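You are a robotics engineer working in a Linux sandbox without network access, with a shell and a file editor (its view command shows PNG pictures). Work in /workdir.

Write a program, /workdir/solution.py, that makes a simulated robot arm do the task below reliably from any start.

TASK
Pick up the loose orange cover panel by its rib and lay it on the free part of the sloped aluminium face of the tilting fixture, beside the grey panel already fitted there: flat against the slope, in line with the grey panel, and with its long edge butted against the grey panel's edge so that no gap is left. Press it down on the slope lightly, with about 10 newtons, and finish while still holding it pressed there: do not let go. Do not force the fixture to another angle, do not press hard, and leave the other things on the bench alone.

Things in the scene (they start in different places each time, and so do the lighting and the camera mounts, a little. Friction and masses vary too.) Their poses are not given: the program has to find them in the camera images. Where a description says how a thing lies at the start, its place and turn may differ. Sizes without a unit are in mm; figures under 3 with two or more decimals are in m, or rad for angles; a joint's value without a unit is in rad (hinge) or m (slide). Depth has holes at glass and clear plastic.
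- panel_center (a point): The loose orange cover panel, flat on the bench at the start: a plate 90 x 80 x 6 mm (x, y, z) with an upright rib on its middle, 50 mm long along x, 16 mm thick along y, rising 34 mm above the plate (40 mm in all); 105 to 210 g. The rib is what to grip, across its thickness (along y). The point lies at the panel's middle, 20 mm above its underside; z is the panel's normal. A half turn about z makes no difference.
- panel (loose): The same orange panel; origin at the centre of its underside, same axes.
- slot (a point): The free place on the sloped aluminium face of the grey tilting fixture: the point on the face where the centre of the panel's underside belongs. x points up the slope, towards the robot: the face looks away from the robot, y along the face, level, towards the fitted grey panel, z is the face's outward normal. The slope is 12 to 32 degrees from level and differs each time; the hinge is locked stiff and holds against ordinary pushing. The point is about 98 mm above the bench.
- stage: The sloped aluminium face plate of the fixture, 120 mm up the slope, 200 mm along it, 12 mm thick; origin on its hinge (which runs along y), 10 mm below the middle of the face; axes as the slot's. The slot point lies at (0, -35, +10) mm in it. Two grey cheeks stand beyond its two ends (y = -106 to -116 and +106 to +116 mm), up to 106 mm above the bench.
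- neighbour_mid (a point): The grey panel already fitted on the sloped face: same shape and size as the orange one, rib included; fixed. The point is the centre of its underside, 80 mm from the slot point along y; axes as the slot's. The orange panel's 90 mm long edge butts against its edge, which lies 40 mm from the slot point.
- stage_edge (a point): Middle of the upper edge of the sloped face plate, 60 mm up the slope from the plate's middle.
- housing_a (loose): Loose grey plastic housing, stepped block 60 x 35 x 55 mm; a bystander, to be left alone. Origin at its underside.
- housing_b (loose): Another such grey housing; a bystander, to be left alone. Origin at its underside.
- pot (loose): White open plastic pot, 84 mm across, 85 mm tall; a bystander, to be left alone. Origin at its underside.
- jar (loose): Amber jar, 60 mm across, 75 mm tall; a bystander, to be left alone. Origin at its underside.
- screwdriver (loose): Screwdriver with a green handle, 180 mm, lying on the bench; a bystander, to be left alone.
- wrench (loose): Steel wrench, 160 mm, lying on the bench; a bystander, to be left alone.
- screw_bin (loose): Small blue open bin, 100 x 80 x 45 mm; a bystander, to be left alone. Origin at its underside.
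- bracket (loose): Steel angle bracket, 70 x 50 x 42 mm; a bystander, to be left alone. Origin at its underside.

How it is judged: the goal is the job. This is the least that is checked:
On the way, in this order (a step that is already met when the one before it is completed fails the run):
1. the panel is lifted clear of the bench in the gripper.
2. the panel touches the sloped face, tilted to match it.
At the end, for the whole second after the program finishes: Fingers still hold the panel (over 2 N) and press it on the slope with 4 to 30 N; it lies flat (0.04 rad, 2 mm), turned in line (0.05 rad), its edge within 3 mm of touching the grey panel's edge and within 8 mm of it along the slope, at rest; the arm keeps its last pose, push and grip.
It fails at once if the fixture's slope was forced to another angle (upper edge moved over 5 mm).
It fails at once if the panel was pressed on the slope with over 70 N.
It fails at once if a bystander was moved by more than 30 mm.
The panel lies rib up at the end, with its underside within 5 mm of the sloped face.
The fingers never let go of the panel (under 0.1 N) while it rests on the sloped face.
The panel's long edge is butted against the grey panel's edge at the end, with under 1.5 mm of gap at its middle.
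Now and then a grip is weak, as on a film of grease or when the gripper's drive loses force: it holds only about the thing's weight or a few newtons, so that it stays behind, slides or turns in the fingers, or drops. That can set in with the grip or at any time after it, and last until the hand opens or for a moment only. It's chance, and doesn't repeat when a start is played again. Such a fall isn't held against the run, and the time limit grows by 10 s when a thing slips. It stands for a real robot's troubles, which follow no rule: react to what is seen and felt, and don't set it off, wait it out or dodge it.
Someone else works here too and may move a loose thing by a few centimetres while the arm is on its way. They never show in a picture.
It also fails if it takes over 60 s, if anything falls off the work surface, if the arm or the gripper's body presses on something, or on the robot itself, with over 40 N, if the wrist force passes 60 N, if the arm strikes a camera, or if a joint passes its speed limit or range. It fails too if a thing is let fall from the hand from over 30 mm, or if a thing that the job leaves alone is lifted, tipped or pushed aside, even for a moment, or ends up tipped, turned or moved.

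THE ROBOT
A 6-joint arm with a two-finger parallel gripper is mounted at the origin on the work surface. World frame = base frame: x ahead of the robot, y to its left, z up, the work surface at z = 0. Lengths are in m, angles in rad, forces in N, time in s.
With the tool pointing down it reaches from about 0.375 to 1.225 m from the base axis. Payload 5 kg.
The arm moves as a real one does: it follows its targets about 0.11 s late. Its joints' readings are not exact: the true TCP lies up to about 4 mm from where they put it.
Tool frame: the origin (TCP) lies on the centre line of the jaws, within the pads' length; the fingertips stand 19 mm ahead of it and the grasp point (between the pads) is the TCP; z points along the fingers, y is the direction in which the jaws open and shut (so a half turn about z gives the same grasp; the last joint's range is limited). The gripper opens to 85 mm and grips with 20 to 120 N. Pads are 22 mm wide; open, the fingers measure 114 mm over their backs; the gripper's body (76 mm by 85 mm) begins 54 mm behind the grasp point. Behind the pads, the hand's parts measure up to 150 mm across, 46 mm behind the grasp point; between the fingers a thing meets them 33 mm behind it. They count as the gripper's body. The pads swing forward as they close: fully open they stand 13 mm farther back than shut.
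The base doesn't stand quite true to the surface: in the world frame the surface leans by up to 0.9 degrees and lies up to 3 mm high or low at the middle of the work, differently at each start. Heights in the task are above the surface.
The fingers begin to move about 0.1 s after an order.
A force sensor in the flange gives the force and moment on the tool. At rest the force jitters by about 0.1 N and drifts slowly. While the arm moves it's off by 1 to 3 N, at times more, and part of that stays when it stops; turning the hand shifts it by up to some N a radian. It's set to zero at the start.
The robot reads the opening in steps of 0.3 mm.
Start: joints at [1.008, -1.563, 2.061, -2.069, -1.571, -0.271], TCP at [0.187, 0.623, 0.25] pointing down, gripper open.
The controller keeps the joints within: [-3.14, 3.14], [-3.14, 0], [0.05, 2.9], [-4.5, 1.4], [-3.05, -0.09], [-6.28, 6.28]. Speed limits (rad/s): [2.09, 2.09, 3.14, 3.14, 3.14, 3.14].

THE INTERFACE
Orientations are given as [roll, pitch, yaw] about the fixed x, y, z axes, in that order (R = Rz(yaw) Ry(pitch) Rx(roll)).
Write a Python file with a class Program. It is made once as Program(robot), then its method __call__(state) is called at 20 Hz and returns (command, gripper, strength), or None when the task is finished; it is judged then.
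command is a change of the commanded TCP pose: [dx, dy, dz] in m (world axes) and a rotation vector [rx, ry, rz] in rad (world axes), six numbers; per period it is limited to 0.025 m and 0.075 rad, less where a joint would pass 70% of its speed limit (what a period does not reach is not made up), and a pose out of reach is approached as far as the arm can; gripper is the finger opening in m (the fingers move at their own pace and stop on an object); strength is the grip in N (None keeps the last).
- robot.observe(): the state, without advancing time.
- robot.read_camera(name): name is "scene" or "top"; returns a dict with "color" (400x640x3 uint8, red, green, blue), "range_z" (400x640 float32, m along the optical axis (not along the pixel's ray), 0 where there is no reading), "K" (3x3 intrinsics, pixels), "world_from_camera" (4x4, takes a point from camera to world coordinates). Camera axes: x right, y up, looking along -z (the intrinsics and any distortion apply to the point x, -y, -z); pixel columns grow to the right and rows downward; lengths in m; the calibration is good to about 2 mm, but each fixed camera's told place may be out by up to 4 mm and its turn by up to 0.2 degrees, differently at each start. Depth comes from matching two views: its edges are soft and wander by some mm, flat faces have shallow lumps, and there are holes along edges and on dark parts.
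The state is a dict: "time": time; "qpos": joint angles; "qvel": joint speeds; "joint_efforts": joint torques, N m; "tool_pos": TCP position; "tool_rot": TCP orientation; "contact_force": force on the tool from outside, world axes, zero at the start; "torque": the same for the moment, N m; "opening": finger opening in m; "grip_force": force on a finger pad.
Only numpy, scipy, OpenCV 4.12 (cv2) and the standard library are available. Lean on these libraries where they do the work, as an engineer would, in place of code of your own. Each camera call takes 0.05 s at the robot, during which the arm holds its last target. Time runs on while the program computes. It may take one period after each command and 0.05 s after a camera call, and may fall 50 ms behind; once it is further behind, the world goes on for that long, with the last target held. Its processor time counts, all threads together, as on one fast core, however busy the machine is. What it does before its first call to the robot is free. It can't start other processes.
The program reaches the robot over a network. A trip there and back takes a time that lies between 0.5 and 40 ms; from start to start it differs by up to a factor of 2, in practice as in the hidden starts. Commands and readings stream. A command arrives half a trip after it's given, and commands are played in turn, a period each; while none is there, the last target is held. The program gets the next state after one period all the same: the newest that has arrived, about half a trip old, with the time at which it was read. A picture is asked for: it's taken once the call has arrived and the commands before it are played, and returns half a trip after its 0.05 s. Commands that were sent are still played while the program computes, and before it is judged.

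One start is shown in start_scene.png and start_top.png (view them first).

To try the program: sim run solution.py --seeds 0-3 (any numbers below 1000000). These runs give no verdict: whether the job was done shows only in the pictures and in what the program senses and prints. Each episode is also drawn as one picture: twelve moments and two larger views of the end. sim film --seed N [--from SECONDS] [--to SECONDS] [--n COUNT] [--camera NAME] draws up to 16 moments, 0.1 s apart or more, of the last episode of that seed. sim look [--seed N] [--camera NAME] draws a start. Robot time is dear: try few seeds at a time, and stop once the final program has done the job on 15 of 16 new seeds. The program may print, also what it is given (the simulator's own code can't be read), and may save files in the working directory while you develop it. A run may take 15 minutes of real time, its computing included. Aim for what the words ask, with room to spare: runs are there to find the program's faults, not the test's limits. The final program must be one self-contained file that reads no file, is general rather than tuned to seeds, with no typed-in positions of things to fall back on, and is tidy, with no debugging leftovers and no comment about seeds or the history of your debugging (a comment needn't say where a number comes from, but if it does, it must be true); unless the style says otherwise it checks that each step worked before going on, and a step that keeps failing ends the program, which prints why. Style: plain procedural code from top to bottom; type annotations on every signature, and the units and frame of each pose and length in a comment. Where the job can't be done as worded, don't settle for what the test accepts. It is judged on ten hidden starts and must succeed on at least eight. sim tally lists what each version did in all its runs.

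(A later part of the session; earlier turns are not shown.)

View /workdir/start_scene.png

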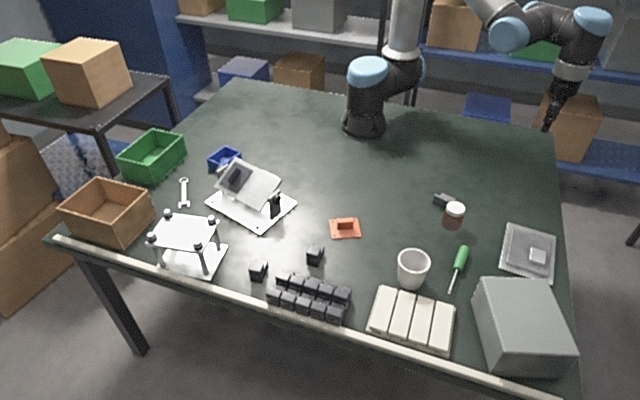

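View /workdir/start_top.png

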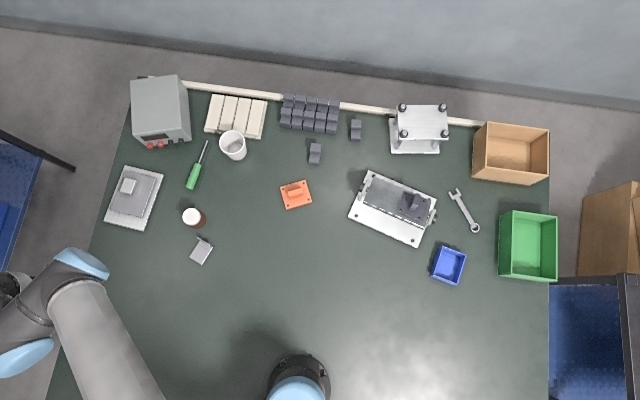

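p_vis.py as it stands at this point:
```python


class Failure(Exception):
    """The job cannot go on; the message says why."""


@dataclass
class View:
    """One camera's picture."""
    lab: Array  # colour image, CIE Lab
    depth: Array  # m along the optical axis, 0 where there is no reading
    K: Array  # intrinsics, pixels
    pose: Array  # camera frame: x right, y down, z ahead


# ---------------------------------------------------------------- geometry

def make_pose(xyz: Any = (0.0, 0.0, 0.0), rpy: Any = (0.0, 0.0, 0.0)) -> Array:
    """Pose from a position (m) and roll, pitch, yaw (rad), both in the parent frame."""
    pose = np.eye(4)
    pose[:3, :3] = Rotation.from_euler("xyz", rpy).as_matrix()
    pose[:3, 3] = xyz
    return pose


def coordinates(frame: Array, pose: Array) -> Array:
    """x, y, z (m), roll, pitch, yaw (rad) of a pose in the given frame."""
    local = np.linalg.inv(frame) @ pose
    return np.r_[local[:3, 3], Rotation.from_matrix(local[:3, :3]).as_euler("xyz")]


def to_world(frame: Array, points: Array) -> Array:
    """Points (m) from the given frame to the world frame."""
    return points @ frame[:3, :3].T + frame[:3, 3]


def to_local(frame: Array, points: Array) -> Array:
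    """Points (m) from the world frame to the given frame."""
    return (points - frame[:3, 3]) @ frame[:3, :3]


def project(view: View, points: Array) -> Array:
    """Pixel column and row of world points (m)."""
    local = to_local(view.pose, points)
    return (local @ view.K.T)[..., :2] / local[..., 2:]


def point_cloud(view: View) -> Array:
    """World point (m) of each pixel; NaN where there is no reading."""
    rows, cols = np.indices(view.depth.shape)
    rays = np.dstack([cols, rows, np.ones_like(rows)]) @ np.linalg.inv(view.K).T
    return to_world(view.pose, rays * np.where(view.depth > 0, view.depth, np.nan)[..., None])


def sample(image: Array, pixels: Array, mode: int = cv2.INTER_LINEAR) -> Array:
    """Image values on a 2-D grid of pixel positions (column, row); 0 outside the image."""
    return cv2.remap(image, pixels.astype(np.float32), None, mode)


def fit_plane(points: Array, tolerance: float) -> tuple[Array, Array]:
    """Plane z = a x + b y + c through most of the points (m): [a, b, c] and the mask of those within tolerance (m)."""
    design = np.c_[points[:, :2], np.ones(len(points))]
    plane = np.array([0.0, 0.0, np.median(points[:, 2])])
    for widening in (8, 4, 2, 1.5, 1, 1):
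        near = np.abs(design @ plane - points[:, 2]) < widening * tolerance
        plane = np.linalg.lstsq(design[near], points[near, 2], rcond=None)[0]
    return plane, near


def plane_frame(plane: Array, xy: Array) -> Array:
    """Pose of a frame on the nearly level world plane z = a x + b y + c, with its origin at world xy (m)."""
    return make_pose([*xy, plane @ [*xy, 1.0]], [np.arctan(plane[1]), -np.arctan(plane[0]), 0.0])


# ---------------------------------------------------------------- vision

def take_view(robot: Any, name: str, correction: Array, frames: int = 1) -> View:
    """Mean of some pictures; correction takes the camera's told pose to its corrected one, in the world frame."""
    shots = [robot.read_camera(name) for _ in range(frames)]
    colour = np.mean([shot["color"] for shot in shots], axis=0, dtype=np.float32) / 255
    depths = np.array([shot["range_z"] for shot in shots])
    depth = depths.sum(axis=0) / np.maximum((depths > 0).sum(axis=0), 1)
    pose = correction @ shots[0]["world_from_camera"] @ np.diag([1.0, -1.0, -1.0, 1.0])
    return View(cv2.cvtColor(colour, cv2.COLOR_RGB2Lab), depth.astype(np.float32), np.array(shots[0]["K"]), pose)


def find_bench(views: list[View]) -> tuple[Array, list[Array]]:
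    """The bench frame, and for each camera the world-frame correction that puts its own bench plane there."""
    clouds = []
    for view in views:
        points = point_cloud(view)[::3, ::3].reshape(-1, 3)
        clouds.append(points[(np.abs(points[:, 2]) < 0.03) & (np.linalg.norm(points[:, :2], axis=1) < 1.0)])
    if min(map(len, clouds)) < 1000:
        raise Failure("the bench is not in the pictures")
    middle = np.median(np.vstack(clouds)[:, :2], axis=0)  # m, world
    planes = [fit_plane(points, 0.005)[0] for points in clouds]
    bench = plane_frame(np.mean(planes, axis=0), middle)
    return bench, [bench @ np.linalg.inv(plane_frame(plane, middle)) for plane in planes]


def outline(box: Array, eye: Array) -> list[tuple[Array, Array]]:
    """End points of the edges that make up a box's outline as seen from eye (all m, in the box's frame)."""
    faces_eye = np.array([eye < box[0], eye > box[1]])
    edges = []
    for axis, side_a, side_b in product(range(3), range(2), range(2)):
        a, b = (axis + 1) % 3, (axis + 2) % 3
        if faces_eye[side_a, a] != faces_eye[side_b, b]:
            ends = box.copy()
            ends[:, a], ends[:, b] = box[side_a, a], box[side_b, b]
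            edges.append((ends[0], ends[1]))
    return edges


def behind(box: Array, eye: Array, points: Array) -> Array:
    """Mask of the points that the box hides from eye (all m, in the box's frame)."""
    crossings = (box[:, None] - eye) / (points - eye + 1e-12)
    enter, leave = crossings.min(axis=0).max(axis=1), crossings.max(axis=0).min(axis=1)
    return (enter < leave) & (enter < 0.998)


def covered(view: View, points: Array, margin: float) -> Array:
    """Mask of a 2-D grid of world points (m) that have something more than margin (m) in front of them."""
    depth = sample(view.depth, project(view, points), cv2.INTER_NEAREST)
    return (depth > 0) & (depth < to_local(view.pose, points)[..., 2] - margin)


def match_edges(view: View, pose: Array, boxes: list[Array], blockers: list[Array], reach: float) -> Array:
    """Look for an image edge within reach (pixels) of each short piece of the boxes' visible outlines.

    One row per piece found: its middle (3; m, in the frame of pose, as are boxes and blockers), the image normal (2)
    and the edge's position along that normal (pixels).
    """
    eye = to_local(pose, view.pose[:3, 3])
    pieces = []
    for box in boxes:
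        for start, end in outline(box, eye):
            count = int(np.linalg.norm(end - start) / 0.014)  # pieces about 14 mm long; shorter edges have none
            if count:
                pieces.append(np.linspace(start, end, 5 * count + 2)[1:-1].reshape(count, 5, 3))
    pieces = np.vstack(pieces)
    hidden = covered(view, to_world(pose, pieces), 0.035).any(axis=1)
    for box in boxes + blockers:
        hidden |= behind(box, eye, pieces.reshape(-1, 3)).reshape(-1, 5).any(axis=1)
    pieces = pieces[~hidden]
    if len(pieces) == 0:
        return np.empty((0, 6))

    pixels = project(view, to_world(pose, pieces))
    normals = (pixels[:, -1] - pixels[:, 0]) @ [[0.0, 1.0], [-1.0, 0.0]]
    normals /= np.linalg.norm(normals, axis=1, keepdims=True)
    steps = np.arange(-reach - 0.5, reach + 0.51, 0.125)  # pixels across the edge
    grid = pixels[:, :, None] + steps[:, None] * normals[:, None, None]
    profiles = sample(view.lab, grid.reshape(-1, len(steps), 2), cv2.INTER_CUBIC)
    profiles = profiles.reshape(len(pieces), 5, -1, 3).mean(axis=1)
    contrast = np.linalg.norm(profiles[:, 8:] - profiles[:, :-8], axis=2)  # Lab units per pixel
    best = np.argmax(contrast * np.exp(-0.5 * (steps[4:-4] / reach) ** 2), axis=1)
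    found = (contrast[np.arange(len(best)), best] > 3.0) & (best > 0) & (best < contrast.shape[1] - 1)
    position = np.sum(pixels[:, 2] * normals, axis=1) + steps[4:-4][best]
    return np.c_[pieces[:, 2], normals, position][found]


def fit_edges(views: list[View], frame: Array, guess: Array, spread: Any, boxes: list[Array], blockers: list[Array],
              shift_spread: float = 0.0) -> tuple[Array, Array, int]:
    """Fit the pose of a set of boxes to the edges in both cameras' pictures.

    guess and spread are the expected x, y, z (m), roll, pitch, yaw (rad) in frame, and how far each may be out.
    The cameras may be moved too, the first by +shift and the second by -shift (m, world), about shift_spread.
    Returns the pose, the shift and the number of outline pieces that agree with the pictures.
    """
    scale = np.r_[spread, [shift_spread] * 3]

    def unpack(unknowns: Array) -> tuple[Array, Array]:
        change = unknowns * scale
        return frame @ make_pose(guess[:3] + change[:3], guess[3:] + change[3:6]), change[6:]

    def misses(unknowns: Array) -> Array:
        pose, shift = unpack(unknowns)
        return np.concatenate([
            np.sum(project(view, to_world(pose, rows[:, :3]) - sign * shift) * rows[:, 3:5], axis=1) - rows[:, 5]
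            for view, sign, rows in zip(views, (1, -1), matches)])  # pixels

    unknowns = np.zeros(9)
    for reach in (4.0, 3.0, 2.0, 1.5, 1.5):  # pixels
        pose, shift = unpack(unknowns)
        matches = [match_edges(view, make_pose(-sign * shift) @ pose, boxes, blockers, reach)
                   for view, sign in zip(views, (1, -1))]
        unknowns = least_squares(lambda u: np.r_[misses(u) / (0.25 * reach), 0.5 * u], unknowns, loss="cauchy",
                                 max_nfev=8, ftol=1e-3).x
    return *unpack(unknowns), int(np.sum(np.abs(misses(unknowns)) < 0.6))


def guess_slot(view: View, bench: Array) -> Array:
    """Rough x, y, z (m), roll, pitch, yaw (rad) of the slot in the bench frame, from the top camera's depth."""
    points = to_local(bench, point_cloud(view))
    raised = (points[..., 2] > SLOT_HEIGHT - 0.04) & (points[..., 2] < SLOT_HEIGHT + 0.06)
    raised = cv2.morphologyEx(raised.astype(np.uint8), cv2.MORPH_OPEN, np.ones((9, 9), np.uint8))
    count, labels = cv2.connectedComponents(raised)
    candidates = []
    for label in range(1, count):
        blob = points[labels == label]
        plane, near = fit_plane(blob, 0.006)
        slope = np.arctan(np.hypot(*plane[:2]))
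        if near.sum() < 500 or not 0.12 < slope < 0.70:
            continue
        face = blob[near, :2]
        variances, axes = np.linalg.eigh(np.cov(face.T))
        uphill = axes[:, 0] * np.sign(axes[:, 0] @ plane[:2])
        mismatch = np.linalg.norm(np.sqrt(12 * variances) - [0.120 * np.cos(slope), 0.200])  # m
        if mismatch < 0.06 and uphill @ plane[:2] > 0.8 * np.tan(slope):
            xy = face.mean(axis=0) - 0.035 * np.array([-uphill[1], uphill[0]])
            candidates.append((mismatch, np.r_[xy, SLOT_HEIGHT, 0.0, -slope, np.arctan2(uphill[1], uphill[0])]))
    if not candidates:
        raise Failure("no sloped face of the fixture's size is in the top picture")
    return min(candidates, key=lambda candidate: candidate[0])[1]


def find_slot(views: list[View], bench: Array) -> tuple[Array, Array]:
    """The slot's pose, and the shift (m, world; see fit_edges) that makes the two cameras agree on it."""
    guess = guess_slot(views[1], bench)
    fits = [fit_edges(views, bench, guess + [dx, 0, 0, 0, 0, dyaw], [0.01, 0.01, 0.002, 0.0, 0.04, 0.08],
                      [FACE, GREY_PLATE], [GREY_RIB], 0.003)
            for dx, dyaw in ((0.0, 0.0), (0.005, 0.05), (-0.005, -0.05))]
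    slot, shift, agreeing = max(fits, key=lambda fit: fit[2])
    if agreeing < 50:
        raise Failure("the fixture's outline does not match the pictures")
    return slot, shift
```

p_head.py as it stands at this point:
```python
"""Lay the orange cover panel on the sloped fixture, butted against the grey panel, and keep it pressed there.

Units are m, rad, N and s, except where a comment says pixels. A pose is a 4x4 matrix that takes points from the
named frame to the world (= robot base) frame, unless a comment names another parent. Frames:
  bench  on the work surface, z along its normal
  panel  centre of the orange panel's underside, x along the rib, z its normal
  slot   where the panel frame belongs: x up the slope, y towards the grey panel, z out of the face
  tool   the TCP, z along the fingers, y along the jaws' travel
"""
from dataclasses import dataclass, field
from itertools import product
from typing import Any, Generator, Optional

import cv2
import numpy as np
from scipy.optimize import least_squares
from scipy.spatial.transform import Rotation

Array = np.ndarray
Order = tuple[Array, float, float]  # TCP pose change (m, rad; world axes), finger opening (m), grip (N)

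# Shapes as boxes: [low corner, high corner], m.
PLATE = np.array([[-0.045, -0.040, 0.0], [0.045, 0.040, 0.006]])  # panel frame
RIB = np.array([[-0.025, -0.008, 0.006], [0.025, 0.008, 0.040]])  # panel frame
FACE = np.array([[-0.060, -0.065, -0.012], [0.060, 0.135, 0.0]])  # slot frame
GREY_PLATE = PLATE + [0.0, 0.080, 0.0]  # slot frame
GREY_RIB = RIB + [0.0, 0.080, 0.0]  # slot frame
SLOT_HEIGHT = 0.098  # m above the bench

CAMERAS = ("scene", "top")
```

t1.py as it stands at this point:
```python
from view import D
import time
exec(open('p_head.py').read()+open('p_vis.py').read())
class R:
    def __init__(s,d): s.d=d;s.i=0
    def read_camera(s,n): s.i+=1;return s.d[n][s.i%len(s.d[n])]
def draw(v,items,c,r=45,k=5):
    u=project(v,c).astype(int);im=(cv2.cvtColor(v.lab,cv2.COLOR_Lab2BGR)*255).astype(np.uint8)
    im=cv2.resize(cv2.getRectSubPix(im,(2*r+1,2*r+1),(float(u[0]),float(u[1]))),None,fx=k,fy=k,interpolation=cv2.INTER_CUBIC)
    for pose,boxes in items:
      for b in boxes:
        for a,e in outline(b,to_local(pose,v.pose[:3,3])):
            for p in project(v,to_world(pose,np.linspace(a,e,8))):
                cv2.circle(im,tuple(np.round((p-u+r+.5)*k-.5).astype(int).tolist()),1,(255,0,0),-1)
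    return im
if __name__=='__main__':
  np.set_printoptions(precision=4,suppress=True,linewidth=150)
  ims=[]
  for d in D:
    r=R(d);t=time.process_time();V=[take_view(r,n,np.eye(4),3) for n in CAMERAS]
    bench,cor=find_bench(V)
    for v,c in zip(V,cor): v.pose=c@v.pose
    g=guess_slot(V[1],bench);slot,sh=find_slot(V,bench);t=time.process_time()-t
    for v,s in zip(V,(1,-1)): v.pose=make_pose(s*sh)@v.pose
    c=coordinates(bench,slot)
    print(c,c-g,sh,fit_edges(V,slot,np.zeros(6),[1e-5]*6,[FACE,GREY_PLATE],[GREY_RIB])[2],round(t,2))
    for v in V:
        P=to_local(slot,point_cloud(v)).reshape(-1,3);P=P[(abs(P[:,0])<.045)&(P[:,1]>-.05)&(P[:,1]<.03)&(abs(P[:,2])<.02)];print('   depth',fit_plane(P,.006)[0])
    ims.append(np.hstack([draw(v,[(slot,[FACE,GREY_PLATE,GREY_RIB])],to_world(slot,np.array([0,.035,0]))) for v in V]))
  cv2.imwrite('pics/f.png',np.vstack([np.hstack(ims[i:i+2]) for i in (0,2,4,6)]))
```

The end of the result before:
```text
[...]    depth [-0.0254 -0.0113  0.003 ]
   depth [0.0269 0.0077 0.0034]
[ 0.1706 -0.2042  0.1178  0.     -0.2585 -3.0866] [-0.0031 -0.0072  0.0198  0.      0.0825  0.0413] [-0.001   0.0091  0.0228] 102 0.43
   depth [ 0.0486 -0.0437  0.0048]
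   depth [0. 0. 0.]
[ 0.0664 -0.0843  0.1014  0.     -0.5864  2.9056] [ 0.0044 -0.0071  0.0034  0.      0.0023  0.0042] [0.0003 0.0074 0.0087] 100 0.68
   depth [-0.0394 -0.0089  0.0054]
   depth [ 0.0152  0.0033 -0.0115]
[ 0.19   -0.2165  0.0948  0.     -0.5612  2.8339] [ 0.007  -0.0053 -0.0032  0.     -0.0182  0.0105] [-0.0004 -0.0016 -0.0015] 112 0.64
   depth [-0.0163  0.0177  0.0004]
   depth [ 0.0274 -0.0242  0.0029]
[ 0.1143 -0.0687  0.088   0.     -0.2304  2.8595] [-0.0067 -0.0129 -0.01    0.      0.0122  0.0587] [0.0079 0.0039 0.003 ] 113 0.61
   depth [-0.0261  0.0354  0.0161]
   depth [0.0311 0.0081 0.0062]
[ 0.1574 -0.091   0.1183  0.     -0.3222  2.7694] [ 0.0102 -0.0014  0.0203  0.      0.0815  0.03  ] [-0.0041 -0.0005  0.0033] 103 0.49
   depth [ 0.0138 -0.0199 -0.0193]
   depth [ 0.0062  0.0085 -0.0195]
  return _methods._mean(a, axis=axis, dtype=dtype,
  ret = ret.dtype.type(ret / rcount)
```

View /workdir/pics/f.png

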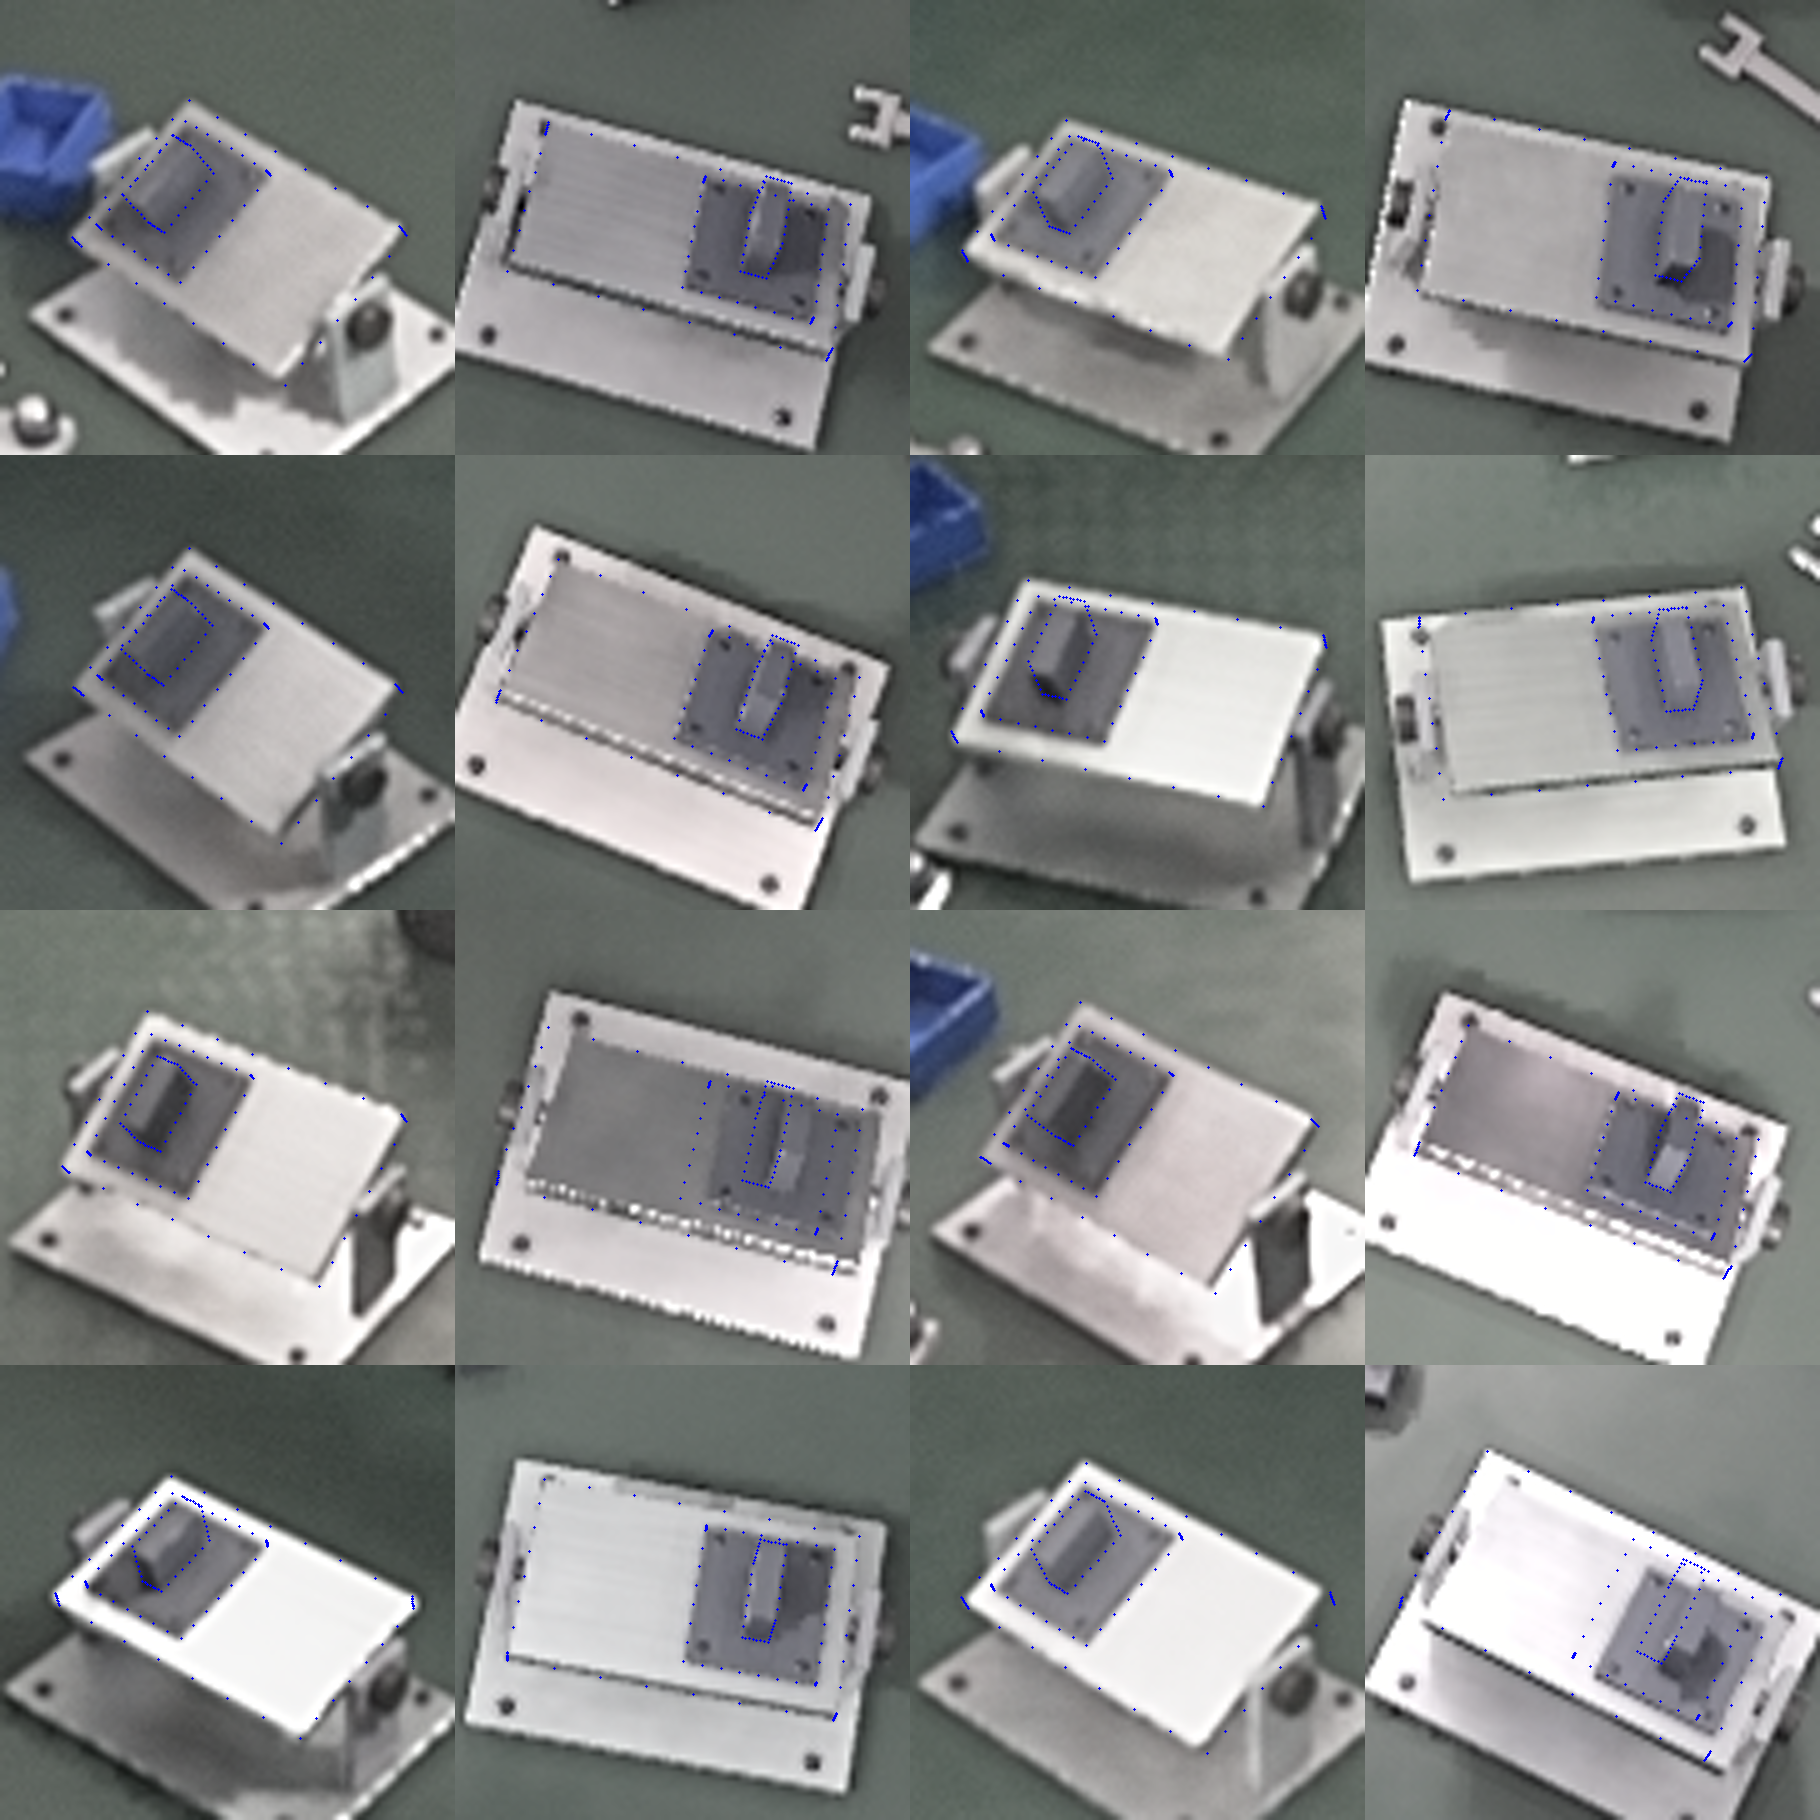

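```bash
cd /workdir; python3 - <<'E'
s=open('p_vis.py').read()
a=s.index('def outline(');b=s.index('def behind(')
s=s[:a]+'''def box_edges(box: Array, eye: Array) -> list[Array]:
    """End points of the edges of a box that show from eye (all m, in the box's frame).

    A thin plate gives its outline only: its other edges lie too close to that to be told apart.
    """
    facing = np.array([eye < box[0], eye > box[1]])
    thin = np.min(box[1] - box[0]) < 0.010
    edges = []
    for axis, side_a, side_b in product(range(3), range(2), range(2)):
        a, b = (axis + 1) % 3, (axis + 2) % 3
        faces_seen = int(facing[side_a, a]) + int(facing[side_b, b])
        if faces_seen == 1 or (faces_seen == 2 and not thin):
            ends = box.copy()
            ends[:, a], ends[:, b] = box[side_a, a], box[side_b, b]
            edges.append(ends)
    return edges


'''+s[b:]
a=s.index('def match_edges(');b=s.index('def guess_slot(')
s=s[:a]+'''def edge_pieces(view: View, pose: Array, boxes: list[Array], blockers: list[Array]) -> Array:
    """The boxes' visible edges, cut into pieces of three points each (m; all in the frame of pose)."""
    eye = to_local(pose, view.pose[:3, 3])
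    pieces = []
    for start, end in (ends for box in boxes for ends in box_edges(box, eye)):
        count = int(np.linalg.norm(end - start) / 0.014)  # pieces about 14 mm long; shorter edges have none
        pieces.append(np.linspace(start, end, 3 * count + 2)[1:-1].reshape(count, 3, 3))
    pieces = np.vstack(pieces)
    hidden = covered(view, to_world(pose, pieces), 0.04).any(axis=1)
    for box in boxes + blockers:
        hidden |= behind(box, eye, pieces.reshape(-1, 3)).reshape(-1, 3).any(axis=1)
    return pieces[~hidden]


def edge_contrast(view: View, pieces: Array) -> Array:
    """Colour step (Lab units) across each edge piece; pieces is [candidate, piece, 3 points, world xyz (m)]."""
    if pieces.size == 0:
        return np.zeros(pieces.shape[:2])
    pixels = project(view, pieces)
    across = (pixels[:, :, 2:] - pixels[:, :, :1]) @ [[0.0, 1.0], [-1.0, 0.0]]
    across *= 0.7 / np.linalg.norm(across, axis=-1, keepdims=True)  # pixels
    left, right = (sample(view.lab, (pixels + side * across).reshape(len(pixels), -1, 2)) for side in (1, -1))
    return np.linalg.norm((left - right).reshape(pieces.shape).mean(axis=2), axis=-1)


def fit_edges(views: list[View], frame: Array, guess: Array, spread: Any, boxes: list[Array], blockers: list[Array],
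              shift_spread: Any = (0.0, 0.0, 0.0)) -> tuple[Array, Array, Array]:
    """Find the pose at which a set of boxes lies best on the colour edges of both cameras' pictures.

    guess and spread are the expected x, y, z (m), roll, pitch, yaw (rad) in frame, and their standard deviations.
    The cameras may be moved too, the first by +shift and the second by -shift (m, world), by about shift_spread.
    Returns the pose, the shift and the contrast of each visible edge piece.
    """
    scale = np.r_[spread, shift_spread]
    free = np.eye(9)[scale > 0] * scale
    pieces = [edge_pieces(view, frame @ make_pose(guess[:3], guess[3:]), boxes, blockers) for view in views]

    def contrasts(candidates: Array) -> Array:
        turns = Rotation.from_euler("xyz", candidates[:, 3:6]).as_matrix().transpose(0, 2, 1)
        found = []
        for view, sign, local in zip(views, (1, -1), pieces):
            points = to_world(frame, local.reshape(-1, 3) @ turns + candidates[:, None, :3])
            points -= sign * candidates[:, None, 6:]
            found.append(edge_contrast(view, points.reshape(len(candidates), *local.shape)))
        return np.hstack(found)

    def cost(deviations: Array) -> Array:
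        score = np.log1p(contrasts(np.r_[guess, 0, 0, 0] + deviations.T @ free) / 6.0).sum(axis=1)
        return 0.5 * np.sum(deviations ** 2, axis=0) - score

    deviations = differential_evolution(cost, [(-3, 3)] * len(free), strategy="randtobest1bin", popsize=12, maxiter=70,
                                        mutation=(0.4, 0.9), recombination=0.9, tol=0, atol=0.03, seed=0,
                                        polish=False, vectorized=True, updating="deferred").x
    best = np.r_[guess, 0, 0, 0] + deviations @ free
    return frame @ make_pose(best[:3], best[3:6]), best[6:], contrasts(best[None])[0]


'''+s[b:]
a=s.index('    fits = [fit_edges')
s=s[:a]+'''    slot, shift, contrast = fit_edges(views, bench, guess, [0.006, 0.006, 0.001, 0.0, 0.03, 0.04],
                                      [FACE, GREY_PLATE, GREY_RIB], [], [0.0025, 0.0025, 0.0007])
    print(len(contrast), np.mean(contrast>6),np.log1p(contrast/6).sum())
    return slot, shift
'''
s=s.replace("np.ones((9, 9), np.uint8))","np.ones((9, 9), np.uint8))")
open('p_vis.py','w').write(s)
h=open('p_head.py').read().replace('import least_squares','import differential_evolution');open('p_head.py','w').write(h)
t=open('t1.py').read().replace('outline(','box_edges(').replace("fit_edges(V,slot,np.zeros(6),[1e-5]*6,[FACE,GREY_PLATE],[GREY_RIB])[2],","");open('t1.py','w').write(t)
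E
OMP_NUM_THREADS=1 python3 t1.py
```

View /workdir/pics/f.png

```text
195 0.8923076923076924 238.52661
[ 0.2016 -0.2176  0.0985  0.     -0.4169  2.7645] [-0.0016 -0.0074  0.0005  0.      0.0062  0.0457] [ 0.0033 -0.0025 -0.0001] 2.55
   depth [ 0.0078  0.0164 -0.001 ]
   depth [ 0.011  -0.0311 -0.0004]
209 0.8038277511961722 247.36957
[ 0.1616 -0.2683  0.0983  0.     -0.2605  3.006 ] [ 0.0029 -0.008   0.0003  0.     -0.0198  0.0405] [-0.0014 -0.0004 -0.0001] 2.93
   depth [-0.0251  0.0084  0.    ]
   depth [-0.0094  0.0102  0.0003]
200 0.845 240.55392
[ 0.1795 -0.1514  0.0978  0.     -0.4959  2.7232] [ 0.0001 -0.0091 -0.0002  0.      0.0102  0.0273] [ 0.0006 -0.001  -0.    ] 2.81
   depth [-0.0101 -0.0043 -0.0004]
   depth [ 0.0337  0.0117 -0.0005]
210 0.8809523809523809 277.58188
[ 0.1768 -0.2076  0.0976  0.     -0.3267 -3.0855] [ 0.0031 -0.0106 -0.0004  0.      0.0143  0.0424] [-0.0004  0.0038  0.0002] 2.7
   depth [-0.0105 -0.0446  0.001 ]
   depth [ 0.0328 -0.0275 -0.0005]
199 0.8190954773869347 239.86354
[ 0.0685 -0.0907  0.0972  0.     -0.5925  2.9058] [ 0.0065 -0.0135 -0.0008  0.     -0.0038  0.0044] [-0.0034 -0.0009  0.0002] 2.7
   depth [-0.0454 -0.0068 -0.0009]
   depth [ 0.0154  0.0007 -0.0016]
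199 0.8542713567839196 242.57993
[ 0.1905 -0.216   0.0976  0.     -0.5652  2.8279] [ 0.0075 -0.0049 -0.0004  0.     -0.0222  0.0045] [-0.0016 -0.0017 -0.0002] 2.81
   depth [-0.0205  0.0195 -0.0017]
   depth [ 0.0196 -0.0214 -0.0001]
204 0.9068627450980392 296.34433
[ 0.122  -0.0643  0.0979  0.     -0.2474  2.8646] [ 0.001  -0.0086 -0.0001  0.     -0.0049  0.0638] [-0.0011  0.0014 -0.0001] 2.94
   depth [-0.0236  0.0475  0.0001]
   depth [0.0149 0.0052 0.    ]
197 0.883248730964467 285.63657
[ 0.145  -0.1021  0.0988  0.     -0.4109  2.7657] [-0.0021 -0.0124  0.0008  0.     -0.0072  0.0263] [-0.0004 -0.0021 -0.0001] 2.82
   depth [-0.0243 -0.0056 -0.0031]
   depth [-0.0002  0.0669 -0.0012]
```

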